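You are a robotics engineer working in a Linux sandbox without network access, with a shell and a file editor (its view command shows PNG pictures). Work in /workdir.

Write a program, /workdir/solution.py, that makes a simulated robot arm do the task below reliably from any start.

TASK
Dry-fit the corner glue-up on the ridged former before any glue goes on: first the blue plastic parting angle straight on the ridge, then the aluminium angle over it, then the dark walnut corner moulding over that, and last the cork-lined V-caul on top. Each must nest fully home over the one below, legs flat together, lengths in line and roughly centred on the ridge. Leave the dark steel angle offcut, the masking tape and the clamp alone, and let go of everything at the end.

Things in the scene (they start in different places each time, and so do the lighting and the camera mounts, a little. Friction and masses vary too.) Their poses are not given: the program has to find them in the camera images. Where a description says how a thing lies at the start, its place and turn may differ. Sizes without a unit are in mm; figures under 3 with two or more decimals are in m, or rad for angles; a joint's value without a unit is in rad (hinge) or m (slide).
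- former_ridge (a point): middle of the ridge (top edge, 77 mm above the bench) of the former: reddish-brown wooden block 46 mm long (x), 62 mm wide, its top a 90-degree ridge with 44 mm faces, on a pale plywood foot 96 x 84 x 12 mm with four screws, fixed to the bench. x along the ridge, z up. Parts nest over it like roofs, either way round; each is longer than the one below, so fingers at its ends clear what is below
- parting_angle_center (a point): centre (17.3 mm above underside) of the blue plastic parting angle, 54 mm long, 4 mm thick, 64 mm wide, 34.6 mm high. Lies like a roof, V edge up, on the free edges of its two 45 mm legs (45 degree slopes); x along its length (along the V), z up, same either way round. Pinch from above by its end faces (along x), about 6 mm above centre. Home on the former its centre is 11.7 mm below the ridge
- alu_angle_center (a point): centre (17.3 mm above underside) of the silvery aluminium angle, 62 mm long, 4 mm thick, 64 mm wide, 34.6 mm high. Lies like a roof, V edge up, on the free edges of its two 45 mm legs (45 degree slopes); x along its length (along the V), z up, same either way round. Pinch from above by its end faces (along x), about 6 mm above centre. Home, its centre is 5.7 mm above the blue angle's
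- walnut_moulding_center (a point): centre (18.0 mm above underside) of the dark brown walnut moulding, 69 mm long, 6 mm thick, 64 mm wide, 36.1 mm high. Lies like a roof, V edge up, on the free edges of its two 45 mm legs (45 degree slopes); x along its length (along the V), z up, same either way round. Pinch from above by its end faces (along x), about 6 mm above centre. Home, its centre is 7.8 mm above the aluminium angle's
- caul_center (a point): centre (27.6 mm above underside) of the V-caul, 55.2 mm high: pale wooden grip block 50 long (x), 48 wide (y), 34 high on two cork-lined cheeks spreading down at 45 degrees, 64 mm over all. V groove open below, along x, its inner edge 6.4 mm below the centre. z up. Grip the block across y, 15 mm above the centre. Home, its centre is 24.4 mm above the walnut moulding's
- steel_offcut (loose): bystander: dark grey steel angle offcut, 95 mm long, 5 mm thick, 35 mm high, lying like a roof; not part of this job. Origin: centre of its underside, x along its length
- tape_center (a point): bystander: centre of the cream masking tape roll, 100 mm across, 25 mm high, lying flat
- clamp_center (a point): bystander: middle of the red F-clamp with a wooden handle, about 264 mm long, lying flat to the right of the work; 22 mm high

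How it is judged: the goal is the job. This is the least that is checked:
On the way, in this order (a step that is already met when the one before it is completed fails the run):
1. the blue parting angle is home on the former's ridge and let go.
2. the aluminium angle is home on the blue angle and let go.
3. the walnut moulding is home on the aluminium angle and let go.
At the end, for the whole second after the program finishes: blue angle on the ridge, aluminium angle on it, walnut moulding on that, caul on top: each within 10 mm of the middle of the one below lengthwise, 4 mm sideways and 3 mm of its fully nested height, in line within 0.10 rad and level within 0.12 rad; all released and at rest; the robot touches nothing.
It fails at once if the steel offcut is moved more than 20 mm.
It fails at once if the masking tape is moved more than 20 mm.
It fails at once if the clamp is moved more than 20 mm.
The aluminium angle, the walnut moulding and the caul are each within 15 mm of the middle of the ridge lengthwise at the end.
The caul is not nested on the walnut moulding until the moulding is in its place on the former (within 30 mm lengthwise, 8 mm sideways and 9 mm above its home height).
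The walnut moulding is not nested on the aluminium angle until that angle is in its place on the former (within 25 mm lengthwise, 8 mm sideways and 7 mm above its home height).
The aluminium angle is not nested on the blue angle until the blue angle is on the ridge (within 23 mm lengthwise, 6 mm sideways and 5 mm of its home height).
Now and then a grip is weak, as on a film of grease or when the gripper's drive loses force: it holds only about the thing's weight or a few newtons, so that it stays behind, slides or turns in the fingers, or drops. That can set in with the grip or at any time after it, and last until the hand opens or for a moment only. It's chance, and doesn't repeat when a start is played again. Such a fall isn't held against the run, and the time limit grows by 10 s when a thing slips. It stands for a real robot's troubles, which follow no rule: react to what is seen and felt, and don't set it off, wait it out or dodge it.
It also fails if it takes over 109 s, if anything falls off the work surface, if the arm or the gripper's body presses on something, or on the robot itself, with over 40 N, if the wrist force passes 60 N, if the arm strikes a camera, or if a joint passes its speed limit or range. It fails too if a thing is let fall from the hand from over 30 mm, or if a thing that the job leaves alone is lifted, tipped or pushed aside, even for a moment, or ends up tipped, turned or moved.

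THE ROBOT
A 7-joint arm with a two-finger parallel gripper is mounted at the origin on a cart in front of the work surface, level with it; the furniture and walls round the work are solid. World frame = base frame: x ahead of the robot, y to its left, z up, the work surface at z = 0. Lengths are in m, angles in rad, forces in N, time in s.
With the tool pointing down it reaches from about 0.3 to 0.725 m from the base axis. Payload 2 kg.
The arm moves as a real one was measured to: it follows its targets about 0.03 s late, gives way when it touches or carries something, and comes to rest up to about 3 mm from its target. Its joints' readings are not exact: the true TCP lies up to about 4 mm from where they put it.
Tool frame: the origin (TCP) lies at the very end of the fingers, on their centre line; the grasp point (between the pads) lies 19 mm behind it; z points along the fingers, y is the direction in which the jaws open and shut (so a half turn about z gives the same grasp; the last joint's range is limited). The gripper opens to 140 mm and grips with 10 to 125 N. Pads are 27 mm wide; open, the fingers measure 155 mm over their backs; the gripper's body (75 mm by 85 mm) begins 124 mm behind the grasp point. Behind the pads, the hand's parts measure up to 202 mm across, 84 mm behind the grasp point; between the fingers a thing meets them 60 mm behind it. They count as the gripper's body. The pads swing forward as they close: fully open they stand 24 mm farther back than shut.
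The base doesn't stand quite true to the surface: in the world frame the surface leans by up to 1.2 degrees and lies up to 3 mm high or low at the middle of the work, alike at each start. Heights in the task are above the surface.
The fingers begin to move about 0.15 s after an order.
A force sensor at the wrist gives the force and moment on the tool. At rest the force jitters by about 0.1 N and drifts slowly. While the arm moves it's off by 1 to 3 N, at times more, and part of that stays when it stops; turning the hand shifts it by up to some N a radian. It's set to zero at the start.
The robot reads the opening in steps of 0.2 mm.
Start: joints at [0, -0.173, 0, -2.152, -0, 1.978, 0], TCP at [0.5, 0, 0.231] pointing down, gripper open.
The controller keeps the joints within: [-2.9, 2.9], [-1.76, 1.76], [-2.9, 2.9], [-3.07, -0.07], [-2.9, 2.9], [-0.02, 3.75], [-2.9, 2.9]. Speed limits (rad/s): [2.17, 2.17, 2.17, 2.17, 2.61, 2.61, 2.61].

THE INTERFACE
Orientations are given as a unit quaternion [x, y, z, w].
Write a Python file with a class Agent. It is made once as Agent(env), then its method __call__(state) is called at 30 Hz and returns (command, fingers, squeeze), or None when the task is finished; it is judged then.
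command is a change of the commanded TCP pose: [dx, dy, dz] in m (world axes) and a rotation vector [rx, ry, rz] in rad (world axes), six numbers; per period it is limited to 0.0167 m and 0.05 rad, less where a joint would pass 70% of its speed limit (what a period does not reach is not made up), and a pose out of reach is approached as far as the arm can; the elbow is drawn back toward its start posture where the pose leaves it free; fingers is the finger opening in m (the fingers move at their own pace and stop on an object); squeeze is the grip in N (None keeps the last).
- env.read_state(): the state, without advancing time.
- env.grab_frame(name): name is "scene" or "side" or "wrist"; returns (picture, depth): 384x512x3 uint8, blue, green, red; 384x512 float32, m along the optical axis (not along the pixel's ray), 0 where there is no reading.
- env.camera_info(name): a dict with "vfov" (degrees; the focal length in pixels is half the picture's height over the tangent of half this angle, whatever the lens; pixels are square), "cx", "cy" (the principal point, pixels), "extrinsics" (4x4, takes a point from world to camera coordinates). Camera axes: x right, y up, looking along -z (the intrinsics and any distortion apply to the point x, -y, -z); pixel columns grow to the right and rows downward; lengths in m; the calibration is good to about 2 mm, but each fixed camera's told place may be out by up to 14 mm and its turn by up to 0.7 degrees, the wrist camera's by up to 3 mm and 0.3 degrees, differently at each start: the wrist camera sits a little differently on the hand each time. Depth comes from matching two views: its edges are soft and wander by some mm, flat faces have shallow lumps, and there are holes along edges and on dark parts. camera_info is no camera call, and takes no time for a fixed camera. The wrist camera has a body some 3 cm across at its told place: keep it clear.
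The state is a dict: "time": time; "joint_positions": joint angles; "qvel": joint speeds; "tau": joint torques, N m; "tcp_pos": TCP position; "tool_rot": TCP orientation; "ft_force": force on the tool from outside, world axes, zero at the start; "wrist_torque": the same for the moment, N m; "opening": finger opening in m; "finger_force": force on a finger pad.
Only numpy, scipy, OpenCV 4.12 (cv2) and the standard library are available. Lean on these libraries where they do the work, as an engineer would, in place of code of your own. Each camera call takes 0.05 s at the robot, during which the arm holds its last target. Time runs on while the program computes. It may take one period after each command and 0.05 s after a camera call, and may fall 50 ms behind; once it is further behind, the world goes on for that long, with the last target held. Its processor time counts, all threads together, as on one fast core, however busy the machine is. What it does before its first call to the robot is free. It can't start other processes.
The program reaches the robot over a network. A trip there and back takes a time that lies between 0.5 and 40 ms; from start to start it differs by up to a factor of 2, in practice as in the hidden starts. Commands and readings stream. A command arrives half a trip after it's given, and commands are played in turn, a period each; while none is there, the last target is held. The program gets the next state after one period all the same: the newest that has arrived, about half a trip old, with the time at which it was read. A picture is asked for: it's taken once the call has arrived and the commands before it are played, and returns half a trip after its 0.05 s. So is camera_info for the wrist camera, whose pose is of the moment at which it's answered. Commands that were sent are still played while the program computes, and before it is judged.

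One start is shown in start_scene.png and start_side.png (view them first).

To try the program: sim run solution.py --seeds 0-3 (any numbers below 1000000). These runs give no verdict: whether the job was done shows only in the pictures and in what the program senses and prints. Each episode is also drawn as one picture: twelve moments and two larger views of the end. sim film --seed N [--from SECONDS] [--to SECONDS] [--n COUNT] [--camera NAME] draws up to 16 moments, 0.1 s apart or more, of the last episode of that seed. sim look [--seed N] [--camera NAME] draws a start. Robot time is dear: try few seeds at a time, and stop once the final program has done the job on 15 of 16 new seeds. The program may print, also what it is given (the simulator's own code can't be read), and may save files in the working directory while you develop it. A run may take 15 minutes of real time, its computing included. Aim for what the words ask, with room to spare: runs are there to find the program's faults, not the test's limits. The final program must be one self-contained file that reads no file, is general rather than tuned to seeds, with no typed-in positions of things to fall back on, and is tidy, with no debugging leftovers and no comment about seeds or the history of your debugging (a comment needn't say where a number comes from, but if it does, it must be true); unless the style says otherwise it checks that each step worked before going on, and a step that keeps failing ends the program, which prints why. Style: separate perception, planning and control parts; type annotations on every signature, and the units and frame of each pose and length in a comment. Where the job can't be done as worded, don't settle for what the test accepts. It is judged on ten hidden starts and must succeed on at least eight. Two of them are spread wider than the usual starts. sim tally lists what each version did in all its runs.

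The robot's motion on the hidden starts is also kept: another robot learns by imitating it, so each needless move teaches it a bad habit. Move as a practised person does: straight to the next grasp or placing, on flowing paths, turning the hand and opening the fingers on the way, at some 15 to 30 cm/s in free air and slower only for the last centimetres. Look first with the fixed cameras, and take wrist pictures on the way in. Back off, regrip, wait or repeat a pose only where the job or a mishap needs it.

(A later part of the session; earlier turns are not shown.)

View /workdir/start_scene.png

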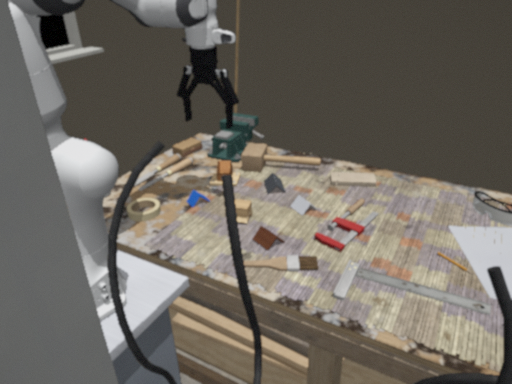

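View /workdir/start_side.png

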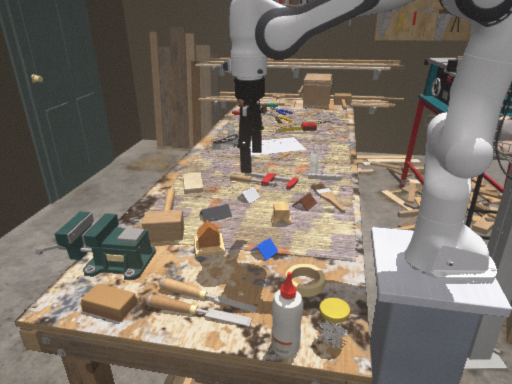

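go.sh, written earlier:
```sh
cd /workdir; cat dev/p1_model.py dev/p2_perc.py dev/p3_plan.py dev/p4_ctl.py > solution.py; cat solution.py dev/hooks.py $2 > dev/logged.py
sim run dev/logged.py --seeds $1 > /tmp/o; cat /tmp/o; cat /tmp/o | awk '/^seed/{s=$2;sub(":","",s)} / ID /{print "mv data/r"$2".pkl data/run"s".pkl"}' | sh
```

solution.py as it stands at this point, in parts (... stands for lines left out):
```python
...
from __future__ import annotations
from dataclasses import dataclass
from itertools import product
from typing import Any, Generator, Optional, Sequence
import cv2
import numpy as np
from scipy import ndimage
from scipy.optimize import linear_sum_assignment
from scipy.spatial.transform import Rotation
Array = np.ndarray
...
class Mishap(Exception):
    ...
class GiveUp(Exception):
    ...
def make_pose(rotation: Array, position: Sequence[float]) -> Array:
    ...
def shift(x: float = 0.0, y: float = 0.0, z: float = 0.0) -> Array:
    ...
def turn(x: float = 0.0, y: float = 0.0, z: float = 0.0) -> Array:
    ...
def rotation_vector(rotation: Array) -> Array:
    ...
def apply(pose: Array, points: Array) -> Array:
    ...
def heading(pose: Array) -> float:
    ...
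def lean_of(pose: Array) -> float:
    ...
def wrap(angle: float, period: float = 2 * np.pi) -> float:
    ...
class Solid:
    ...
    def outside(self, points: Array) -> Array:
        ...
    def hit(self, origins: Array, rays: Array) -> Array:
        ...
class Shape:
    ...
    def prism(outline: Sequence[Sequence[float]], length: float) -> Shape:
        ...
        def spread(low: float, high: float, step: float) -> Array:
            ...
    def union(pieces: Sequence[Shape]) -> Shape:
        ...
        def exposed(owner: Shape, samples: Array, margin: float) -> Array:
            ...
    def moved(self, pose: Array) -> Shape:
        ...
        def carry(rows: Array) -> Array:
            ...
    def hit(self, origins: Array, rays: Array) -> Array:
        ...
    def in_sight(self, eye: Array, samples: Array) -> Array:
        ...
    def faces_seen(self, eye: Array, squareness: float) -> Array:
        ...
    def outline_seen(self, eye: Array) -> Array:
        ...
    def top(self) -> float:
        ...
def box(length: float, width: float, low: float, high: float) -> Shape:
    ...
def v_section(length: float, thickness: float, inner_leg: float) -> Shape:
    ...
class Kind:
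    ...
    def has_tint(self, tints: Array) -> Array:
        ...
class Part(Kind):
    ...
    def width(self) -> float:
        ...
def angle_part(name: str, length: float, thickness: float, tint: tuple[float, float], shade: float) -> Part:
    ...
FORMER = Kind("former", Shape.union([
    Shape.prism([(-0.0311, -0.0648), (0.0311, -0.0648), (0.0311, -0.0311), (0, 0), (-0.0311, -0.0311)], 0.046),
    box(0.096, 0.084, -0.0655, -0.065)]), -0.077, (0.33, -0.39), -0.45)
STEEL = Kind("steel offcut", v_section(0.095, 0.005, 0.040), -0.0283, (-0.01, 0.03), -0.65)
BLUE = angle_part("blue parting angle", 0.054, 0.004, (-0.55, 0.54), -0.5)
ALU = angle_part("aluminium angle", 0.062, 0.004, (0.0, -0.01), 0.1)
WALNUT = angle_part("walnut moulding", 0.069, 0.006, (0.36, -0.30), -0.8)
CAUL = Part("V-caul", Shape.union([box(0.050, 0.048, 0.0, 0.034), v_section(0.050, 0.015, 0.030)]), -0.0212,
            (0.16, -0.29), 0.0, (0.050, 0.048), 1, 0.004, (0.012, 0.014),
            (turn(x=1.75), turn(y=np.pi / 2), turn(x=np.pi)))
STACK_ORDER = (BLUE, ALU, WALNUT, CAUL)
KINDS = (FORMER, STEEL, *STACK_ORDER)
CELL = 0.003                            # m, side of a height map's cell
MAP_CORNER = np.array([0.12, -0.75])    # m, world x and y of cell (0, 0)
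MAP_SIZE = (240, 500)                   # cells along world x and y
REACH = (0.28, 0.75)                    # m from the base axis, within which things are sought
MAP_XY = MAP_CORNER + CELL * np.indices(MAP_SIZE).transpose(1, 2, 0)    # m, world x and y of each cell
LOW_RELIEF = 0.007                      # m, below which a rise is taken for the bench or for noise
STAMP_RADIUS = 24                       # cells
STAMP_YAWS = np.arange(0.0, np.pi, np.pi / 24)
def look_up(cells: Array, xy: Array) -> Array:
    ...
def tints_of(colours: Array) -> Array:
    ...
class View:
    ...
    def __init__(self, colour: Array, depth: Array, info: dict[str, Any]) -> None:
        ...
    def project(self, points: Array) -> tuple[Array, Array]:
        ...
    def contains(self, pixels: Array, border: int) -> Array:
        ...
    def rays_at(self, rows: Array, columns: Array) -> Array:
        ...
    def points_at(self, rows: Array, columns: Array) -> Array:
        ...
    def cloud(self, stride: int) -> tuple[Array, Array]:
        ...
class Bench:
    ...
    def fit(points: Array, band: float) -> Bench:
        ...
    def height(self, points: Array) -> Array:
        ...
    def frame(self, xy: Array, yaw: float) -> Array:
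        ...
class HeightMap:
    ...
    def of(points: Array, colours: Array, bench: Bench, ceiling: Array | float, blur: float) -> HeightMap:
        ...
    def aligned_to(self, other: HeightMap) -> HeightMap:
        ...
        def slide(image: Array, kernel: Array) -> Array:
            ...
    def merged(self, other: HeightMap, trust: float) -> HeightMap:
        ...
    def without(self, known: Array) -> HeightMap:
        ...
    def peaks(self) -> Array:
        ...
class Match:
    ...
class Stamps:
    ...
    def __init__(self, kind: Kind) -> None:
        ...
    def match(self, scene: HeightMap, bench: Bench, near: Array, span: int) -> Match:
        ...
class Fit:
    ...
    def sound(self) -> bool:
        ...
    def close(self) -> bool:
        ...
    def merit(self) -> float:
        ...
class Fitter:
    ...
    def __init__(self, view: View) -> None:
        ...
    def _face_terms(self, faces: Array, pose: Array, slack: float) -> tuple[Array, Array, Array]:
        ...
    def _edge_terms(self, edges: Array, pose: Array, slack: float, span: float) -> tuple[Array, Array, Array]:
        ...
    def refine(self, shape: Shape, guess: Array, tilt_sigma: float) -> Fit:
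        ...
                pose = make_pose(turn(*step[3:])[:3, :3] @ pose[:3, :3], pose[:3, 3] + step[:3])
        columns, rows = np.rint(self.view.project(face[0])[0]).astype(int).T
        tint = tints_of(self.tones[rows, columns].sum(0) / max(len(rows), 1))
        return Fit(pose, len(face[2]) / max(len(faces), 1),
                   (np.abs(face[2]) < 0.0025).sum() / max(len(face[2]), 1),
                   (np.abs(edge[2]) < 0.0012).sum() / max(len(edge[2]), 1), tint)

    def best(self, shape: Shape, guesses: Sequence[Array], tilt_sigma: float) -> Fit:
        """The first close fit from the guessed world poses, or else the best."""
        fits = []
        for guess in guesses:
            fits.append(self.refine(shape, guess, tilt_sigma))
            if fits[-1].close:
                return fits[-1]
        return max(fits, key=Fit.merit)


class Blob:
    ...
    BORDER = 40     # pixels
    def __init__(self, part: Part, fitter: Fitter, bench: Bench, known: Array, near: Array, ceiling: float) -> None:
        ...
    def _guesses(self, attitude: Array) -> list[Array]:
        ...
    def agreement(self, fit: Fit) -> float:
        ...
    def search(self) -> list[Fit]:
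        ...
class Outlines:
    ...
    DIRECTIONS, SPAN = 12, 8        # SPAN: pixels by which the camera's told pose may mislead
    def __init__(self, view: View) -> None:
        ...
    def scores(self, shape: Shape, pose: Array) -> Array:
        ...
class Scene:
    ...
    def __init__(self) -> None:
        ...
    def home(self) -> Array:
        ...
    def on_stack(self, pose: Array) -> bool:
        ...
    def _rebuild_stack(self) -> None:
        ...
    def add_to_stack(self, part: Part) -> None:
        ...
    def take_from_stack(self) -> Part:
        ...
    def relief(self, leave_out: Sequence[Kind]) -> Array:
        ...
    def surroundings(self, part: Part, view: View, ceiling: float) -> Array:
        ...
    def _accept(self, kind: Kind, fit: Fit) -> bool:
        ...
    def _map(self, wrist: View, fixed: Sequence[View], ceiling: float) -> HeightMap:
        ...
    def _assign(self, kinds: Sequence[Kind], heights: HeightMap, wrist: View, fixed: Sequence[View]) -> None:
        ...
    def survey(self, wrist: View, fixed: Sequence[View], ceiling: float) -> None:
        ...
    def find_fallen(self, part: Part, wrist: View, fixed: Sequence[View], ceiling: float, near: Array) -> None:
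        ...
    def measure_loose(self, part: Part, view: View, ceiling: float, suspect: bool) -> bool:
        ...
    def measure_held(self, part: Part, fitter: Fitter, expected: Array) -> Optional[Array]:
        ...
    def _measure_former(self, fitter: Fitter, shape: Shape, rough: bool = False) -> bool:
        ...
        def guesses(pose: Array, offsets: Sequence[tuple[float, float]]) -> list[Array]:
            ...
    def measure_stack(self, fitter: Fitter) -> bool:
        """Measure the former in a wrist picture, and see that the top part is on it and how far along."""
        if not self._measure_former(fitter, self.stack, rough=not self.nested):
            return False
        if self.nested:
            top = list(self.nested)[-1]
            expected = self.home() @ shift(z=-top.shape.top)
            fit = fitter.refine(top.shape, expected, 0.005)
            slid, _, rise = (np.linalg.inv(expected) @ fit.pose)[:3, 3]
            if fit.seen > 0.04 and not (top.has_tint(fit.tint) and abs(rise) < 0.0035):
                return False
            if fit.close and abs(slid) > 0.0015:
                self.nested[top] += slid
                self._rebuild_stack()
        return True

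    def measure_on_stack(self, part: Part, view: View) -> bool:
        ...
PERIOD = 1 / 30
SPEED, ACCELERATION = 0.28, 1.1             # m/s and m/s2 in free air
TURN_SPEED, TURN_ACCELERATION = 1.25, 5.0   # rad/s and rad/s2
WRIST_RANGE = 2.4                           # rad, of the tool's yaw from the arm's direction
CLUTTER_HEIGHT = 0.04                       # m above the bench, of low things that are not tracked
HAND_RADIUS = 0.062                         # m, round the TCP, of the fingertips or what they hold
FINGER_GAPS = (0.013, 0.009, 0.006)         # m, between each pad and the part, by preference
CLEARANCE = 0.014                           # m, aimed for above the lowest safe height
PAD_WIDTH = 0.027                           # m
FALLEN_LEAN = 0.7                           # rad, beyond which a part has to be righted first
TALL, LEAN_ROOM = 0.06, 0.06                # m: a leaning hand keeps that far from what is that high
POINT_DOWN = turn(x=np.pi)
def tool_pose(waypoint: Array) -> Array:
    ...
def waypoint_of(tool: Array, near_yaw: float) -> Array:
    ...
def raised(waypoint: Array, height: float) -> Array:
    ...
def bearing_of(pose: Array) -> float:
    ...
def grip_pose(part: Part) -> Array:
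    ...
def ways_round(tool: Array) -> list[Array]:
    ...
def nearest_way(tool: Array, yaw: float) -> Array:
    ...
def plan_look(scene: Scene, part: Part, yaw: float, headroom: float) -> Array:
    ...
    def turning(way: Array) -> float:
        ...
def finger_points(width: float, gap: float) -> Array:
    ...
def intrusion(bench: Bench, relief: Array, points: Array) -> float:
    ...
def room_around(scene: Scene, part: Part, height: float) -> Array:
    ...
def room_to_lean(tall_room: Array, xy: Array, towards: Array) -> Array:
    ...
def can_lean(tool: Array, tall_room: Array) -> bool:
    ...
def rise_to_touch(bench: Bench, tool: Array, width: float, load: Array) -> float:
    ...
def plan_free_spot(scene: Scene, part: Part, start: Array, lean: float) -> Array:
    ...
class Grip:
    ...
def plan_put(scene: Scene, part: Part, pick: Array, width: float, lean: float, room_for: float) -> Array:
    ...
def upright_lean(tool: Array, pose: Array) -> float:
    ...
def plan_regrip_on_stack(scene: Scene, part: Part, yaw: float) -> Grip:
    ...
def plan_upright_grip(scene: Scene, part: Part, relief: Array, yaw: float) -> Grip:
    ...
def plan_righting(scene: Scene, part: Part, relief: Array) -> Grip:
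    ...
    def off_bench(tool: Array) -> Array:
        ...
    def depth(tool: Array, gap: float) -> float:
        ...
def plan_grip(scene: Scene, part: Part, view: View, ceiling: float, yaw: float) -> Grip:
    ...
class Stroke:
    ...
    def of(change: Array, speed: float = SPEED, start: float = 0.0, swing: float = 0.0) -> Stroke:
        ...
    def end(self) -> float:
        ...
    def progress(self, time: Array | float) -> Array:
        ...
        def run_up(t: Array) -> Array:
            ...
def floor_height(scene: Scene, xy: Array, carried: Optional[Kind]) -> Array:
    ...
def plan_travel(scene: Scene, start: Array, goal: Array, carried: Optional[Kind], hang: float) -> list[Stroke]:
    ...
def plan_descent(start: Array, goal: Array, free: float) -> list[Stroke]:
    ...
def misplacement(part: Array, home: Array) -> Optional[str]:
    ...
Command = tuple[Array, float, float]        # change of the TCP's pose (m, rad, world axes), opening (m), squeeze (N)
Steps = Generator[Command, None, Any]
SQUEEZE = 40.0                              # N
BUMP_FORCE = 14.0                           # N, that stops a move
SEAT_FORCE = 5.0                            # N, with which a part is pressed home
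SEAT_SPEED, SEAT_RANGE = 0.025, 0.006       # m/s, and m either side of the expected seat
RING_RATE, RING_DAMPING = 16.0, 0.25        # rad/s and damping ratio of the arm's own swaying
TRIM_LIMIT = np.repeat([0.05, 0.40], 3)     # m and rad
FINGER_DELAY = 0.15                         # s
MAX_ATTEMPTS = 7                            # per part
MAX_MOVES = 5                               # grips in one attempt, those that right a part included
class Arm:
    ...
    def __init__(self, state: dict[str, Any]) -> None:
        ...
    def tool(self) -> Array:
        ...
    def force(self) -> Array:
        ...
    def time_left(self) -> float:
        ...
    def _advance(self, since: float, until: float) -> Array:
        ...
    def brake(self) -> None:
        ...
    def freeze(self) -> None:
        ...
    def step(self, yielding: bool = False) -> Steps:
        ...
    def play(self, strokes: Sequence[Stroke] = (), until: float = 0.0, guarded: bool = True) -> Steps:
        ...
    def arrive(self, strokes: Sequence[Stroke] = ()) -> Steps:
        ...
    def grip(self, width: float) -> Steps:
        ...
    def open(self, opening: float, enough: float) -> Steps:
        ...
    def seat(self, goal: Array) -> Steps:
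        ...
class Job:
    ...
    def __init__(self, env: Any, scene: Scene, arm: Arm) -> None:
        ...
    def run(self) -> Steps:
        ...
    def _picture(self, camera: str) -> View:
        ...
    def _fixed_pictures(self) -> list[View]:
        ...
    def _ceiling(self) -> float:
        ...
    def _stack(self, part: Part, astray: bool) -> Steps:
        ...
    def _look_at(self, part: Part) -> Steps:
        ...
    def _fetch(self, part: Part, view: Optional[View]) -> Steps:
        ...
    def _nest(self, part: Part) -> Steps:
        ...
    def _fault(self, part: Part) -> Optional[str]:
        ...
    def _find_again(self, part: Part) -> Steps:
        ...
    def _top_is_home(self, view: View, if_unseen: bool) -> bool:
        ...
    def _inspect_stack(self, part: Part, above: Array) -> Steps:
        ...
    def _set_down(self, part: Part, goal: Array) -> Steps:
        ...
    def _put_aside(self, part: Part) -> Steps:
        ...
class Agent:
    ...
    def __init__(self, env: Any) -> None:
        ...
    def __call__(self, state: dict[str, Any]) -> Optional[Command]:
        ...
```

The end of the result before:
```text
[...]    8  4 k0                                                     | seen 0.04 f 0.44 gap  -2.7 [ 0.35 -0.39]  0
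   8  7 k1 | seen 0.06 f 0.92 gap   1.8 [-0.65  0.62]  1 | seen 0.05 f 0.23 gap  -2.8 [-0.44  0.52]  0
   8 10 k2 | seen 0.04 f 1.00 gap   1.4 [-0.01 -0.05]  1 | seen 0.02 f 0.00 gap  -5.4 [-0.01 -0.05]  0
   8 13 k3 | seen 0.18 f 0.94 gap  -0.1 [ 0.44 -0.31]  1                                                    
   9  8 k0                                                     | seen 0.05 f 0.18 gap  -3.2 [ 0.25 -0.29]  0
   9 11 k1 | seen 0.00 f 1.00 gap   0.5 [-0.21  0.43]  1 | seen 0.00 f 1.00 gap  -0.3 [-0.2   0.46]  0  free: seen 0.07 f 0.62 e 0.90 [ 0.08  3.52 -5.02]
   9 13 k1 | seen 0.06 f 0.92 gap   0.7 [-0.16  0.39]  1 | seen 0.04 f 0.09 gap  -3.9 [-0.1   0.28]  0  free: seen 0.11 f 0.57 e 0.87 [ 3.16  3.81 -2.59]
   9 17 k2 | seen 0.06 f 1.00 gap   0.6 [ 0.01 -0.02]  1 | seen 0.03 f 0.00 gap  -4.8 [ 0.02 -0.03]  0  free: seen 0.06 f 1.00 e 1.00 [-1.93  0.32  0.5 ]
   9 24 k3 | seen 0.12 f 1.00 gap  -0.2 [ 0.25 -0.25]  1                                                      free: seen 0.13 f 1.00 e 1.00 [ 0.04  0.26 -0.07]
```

```bash
cd /workdir && python3 - <<'E'
s=open('solution.py').read()
def R(a,b):
    global s
    assert s.count(a)==1,(s.count(a),a)
    s=s.replace(a,b)
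R('''    def best(self, shape: Shape''','''    def rules_out(self, shape: Shape, pose: Array) -> bool:
        """Whether enough of a shape's faces would show in a world pose to tell that they are not there."""
        faces = shape.faces_seen(apply(np.linalg.inv(pose), self.view.pose[:3, 3]), 0.2)
        gaps = self._face_terms(faces, pose, 0.012)[2]
        return len(gaps) > 0.025 * len(faces) and np.mean(np.abs(gaps) < 0.0025) < 0.6

    def best(self, shape: Shape''')
R('''            fit = fitter.refine(top.shape, expected, 0.005)
            slid, _, rise = (np.linalg.inv(expected) @ fit.pose)[:3, 3]
            if fit.seen > 0.04 and not (top.has_tint(fit.tint) and abs(rise) < 0.0035):
                return False
            if fit.close and abs(slid) > 0.0015:
''','''            if fitter.rules_out(top.shape, expected):
                return False
            fit = fitter.refine(top.shape, expected, 0.005)
            slid, _, rise = (np.linalg.inv(expected) @ fit.pose)[:3, 3]
            if fit.close and abs(rise) < 0.0015 < abs(slid):
''')
open('solution.py','w').write(s)
E
sh dev/go.sh 212 | grep -v -e ID -e drawn -e seat;  sim run solution.py --seeds 220-223
```

```text
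seed 212: ran (23.12 s, 0.42 s of it while the program computed)
  peaks (forces smoothed over 0.04 s; joint_speed as a share of its limit): {'wrist_N': 8.16, 'joint_speed': 0.54}
  printed:
      placed 5.2 [ 0.7 -0.4  0.4] [-0.011  0.007  0.001]
      placed 10.3 [ 0.9 -0.7  0.9] [-0.003  0.015 -0.002]
      placed 15.4 [-0.1 -0.3  0.5] [-0.014  0.01   0.002]
      placed 21.1 [ 1.  -0.7  0.7] [0.005 0.032 0.002]
    All four parts are nested on the former.
1 run
seed 220: ran (25.29 s, 0.29 s of it while the program computed)
  peaks (forces smoothed over 0.04 s; joint_speed as a share of its limit): {'wrist_N': 8.7, 'joint_speed': 0.51}
  printed:
    All four parts are nested on the former.
seed 221: ran (24.08 s, 0.28 s of it while the program computed)
  peaks (forces smoothed over 0.04 s; joint_speed as a share of its limit): {'wrist_N': 8.98, 'joint_speed': 0.58}
  printed:
    All four parts are nested on the former.
seed 222: ran (21.29 s, 0.31 s of it while the program computed)
  peaks (forces smoothed over 0.04 s; joint_speed as a share of its limit): {'wrist_N': 6.24, 'joint_speed': 0.58}
  printed:
    All four parts are nested on the former.
seed 223: ran (23.04 s, 0.28 s of it while the program computed)
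  peaks (forces smoothed over 0.04 s; joint_speed as a share of its limit): {'wrist_N': 8.18, 'joint_speed': 0.58}
  printed:
    All four parts are nested on the former.
seed 220 drawn, picture: /workdir/pics/film_81_220.png
seed 221 drawn, picture: /workdir/pics/film_81_221.png
seed 222 drawn, picture: /workdir/pics/film_81_222.png
seed 223 drawn, picture: /workdir/pics/film_81_223.png
4 run
```

```bash
cd /workdir && sim run solution.py --seeds 224-229 | grep -v drawn
```

```text
seed 224: ran (23.3 s, 0.28 s of it while the program computed)
  peaks (forces smoothed over 0.04 s; joint_speed as a share of its limit): {'wrist_N': 7.47, 'joint_speed': 0.46}
  printed:
    All four parts are nested on the former.
seed 225: ran (27.18 s, 0.3 s of it while the program computed)
  peaks (forces smoothed over 0.04 s; joint_speed as a share of its limit): {'wrist_N': 7.06, 'joint_speed': 0.55}
  printed:
    All four parts are nested on the former.
seed 226: ran (23.72 s, 0.31 s of it while the program computed)
  peaks (forces smoothed over 0.04 s; joint_speed as a share of its limit): {'wrist_N': 8.16, 'joint_speed': 0.56}
  printed:
    All four parts are nested on the former.
seed 227: ran (21.3 s, 0.29 s of it while the program computed)
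  peaks (forces smoothed over 0.04 s; joint_speed as a share of its limit): {'wrist_N': 7.0, 'joint_speed': 0.57}
  printed:
    All four parts are nested on the former.
seed 228: ran (23.12 s, 0.29 s of it while the program computed)
  peaks (forces smoothed over 0.04 s; joint_speed as a share of its limit): {'wrist_N': 8.71, 'joint_speed': 0.61}
  printed:
    All four parts are nested on the former.
seed 229: ran (21.33 s, 0.27 s of it while the program computed)
  peaks (forces smoothed over 0.04 s; joint_speed as a share of its limit): {'wrist_N': 6.96, 'joint_speed': 0.61}
  printed:
    All four parts are nested on the former.
6 run
```

```bash
cd /workdir && sim run solution.py --seeds 230-235 | grep -v drawn; sim tally | tail -6; python3 - <<'E'
import cv2,glob,os
ims=[]
for s in range(220,236):
    f=max(glob.glob(f'pics/film_*_{s}.png'),key=os.path.getmtime); im=cv2.imread(f); h=im.shape[0]
    e=im[675:]; w=e[60:390,130:470]; sd=e[70:400,720:1060]
    t=cv2.resize(cv2.hconcat([w,sd]),None,fx=.8,fy=.8); cv2.putText(t,str(s),(5,22),0,.8,(0,0,255),2); ims.append(t)
cv2.imwrite('pics/ends.png',cv2.vconcat([cv2.hconcat(ims[i:i+4]) for i in range(0,16,4)]))
E
```

View /workdir/pics/ends.png

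```text
seed 230: ran (24.89 s, 0.29 s of it while the program computed)
  peaks (forces smoothed over 0.04 s; joint_speed as a share of its limit): {'wrist_N': 7.2, 'joint_speed': 0.57}
  printed:
    All four parts are nested on the former.
seed 231: ran (22.04 s, 0.29 s of it while the program computed)
  peaks (forces smoothed over 0.04 s; joint_speed as a share of its limit): {'wrist_N': 8.7, 'joint_speed': 0.58}
  printed:
    All four parts are nested on the former.
seed 232: ran (23.07 s, 0.29 s of it while the program computed)
  peaks (forces smoothed over 0.04 s; joint_speed as a share of its limit): {'wrist_N': 6.7, 'joint_speed': 0.56}
  printed:
    All four parts are nested on the former.
seed 233: ran (23.78 s, 0.27 s of it while the program computed)
  peaks (forces smoothed over 0.04 s; joint_speed as a share of its limit): {'wrist_N': 9.2, 'joint_speed': 0.58}
  printed:
    All four parts are nested on the former.
seed 234: ran (23.72 s, 0.25 s of it while the program computed)
  peaks (forces smoothed over 0.04 s; joint_speed as a share of its limit): {'wrist_N': 6.55, 'joint_speed': 0.58}
  printed:
    All four parts are nested on the former.
seed 235: ran (22.59 s, 0.27 s of it while the program computed)
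  peaks (forces smoothed over 0.04 s; joint_speed as a share of its limit): {'wrist_N': 8.93, 'joint_speed': 0.58}
  printed:
    All four parts are nested on the former.
6 run
version 14, dev/logged.py: 3 runs, on seeds 106-107,109; peak wrist force 10 N, highest fall 66 mm, largest shift of a thing to be left alone 0 mm
version 15, dev/logged.py: 4 runs, on seeds 200-203; peak wrist force 12 N, highest fall 0 mm, largest shift of a thing to be left alone 0 mm
version 16, solution.py: 5 runs, on seeds 201,210-213; peak wrist force 8 N, highest fall 0 mm, largest shift of a thing to be left alone 0 mm
version 17, dev/logged.py: 1 runs, on seeds 212; peak wrist force 8 N, highest fall 0 mm, largest shift of a thing to be left alone 0 mm
version 18, dev/logged.py: 1 runs, on seeds 212; peak wrist force 8 N, highest fall 0 mm, largest shift of a thing to be left alone 0 mm
version 19, solution.py as it stands: 16 runs, on seeds 220-235; peak wrist force 9 N, highest fall 0 mm, largest shift of a thing to be left alone 0 mm
```

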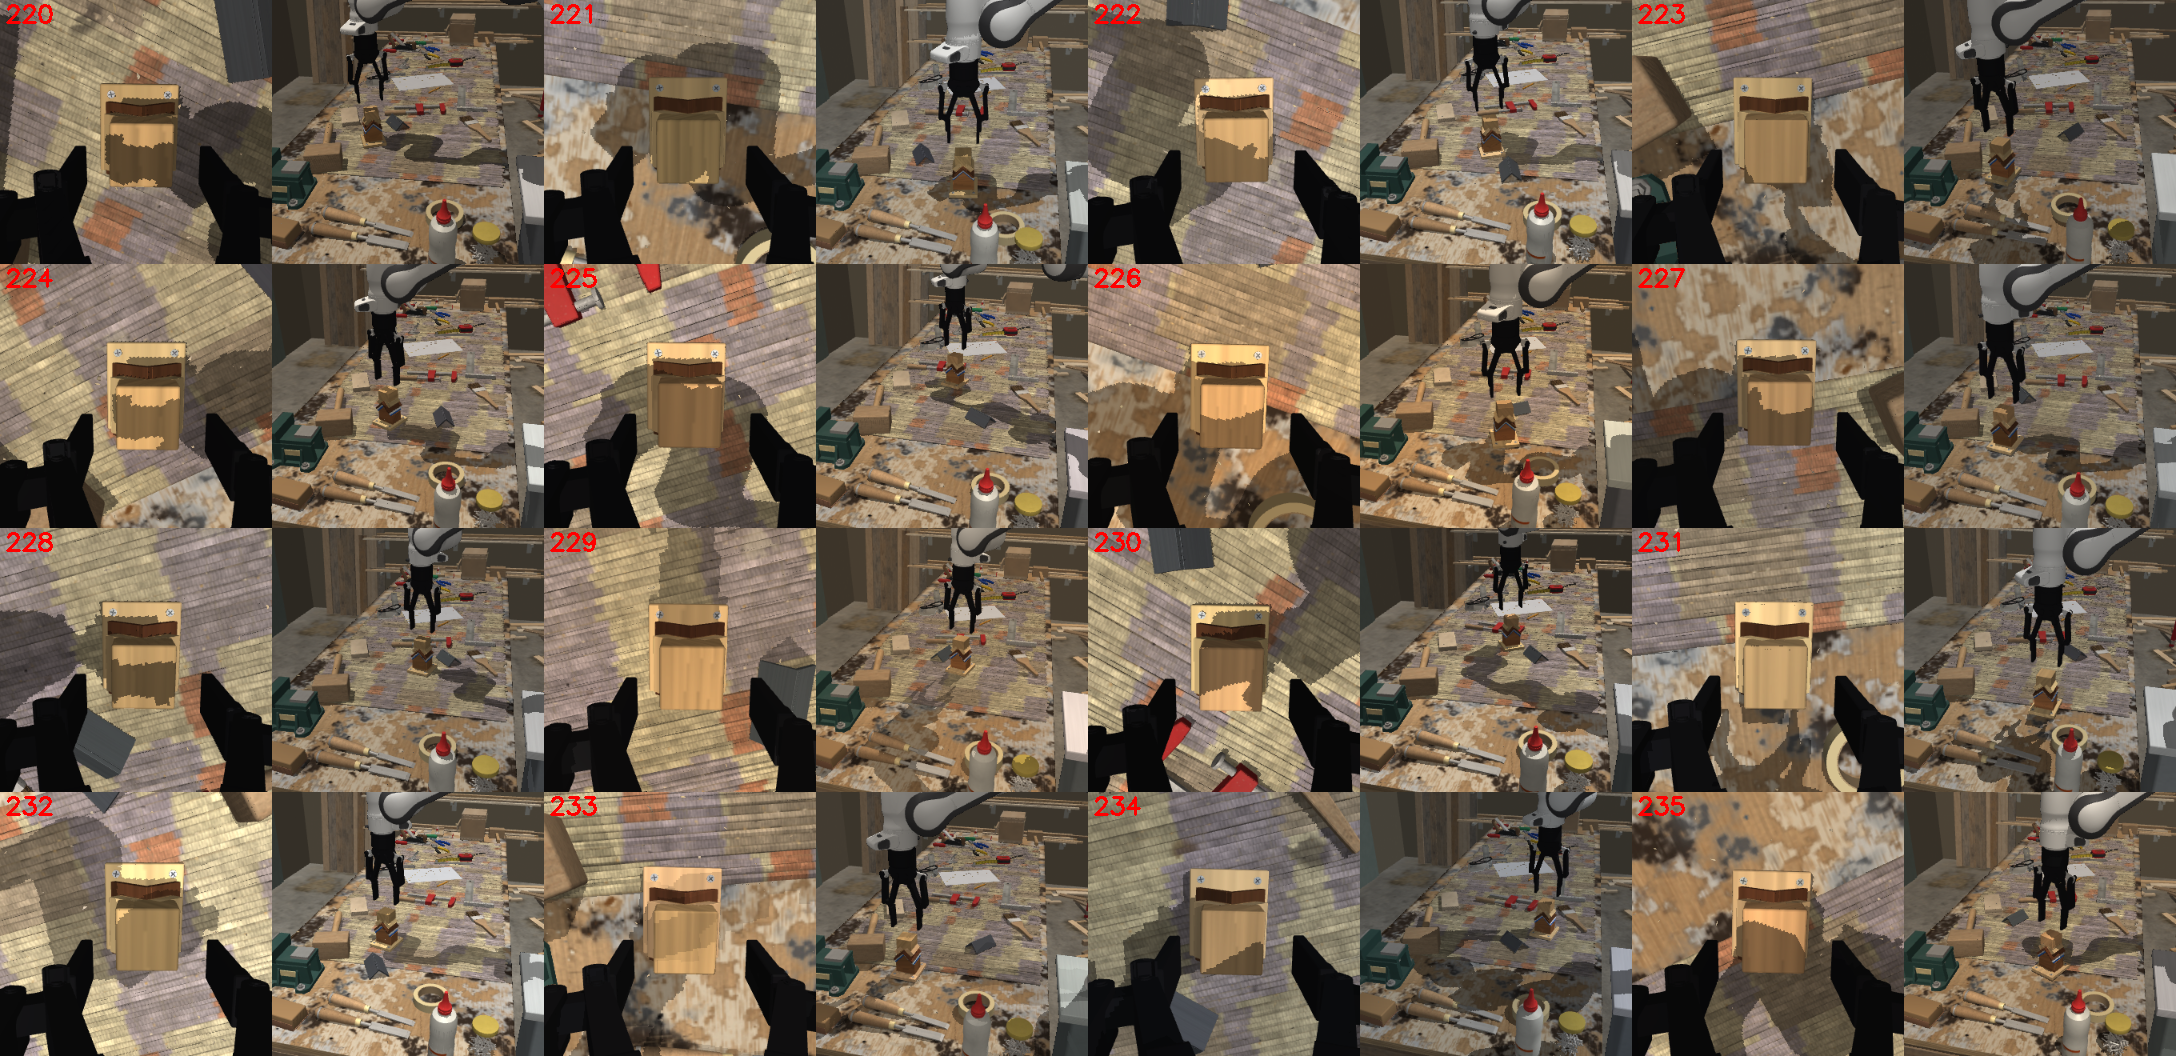

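```bash
cd /workdir && python3 -m pyflakes solution.py; awk 'length>120' solution.py | wc -l; grep -n -i -E "seed|debug|dbg|pickle|[^._a-z]open\(|TODO" solution.py; grep -n "^import\|^from" solution.py; wc -l solution.py; sim tally | tail -1
```

```text
0
1294:    def open(self, opening: float, enough: float) -> Steps:
8:from __future__ import annotations
10:from dataclasses import dataclass
11:from itertools import product
12:from typing import Any, Generator, Optional, Sequence
14:import cv2
15:import numpy as np
16:from scipy import ndimage
17:from scipy.optimize import linear_sum_assignment
18:from scipy.spatial.transform import Rotation
1536 solution.py
version 19, solution.py as it stands: 16 runs, on seeds 220-235; peak wrist force 9 N, highest fall 0 mm, largest shift of a thing to be left alone 0 mm
```

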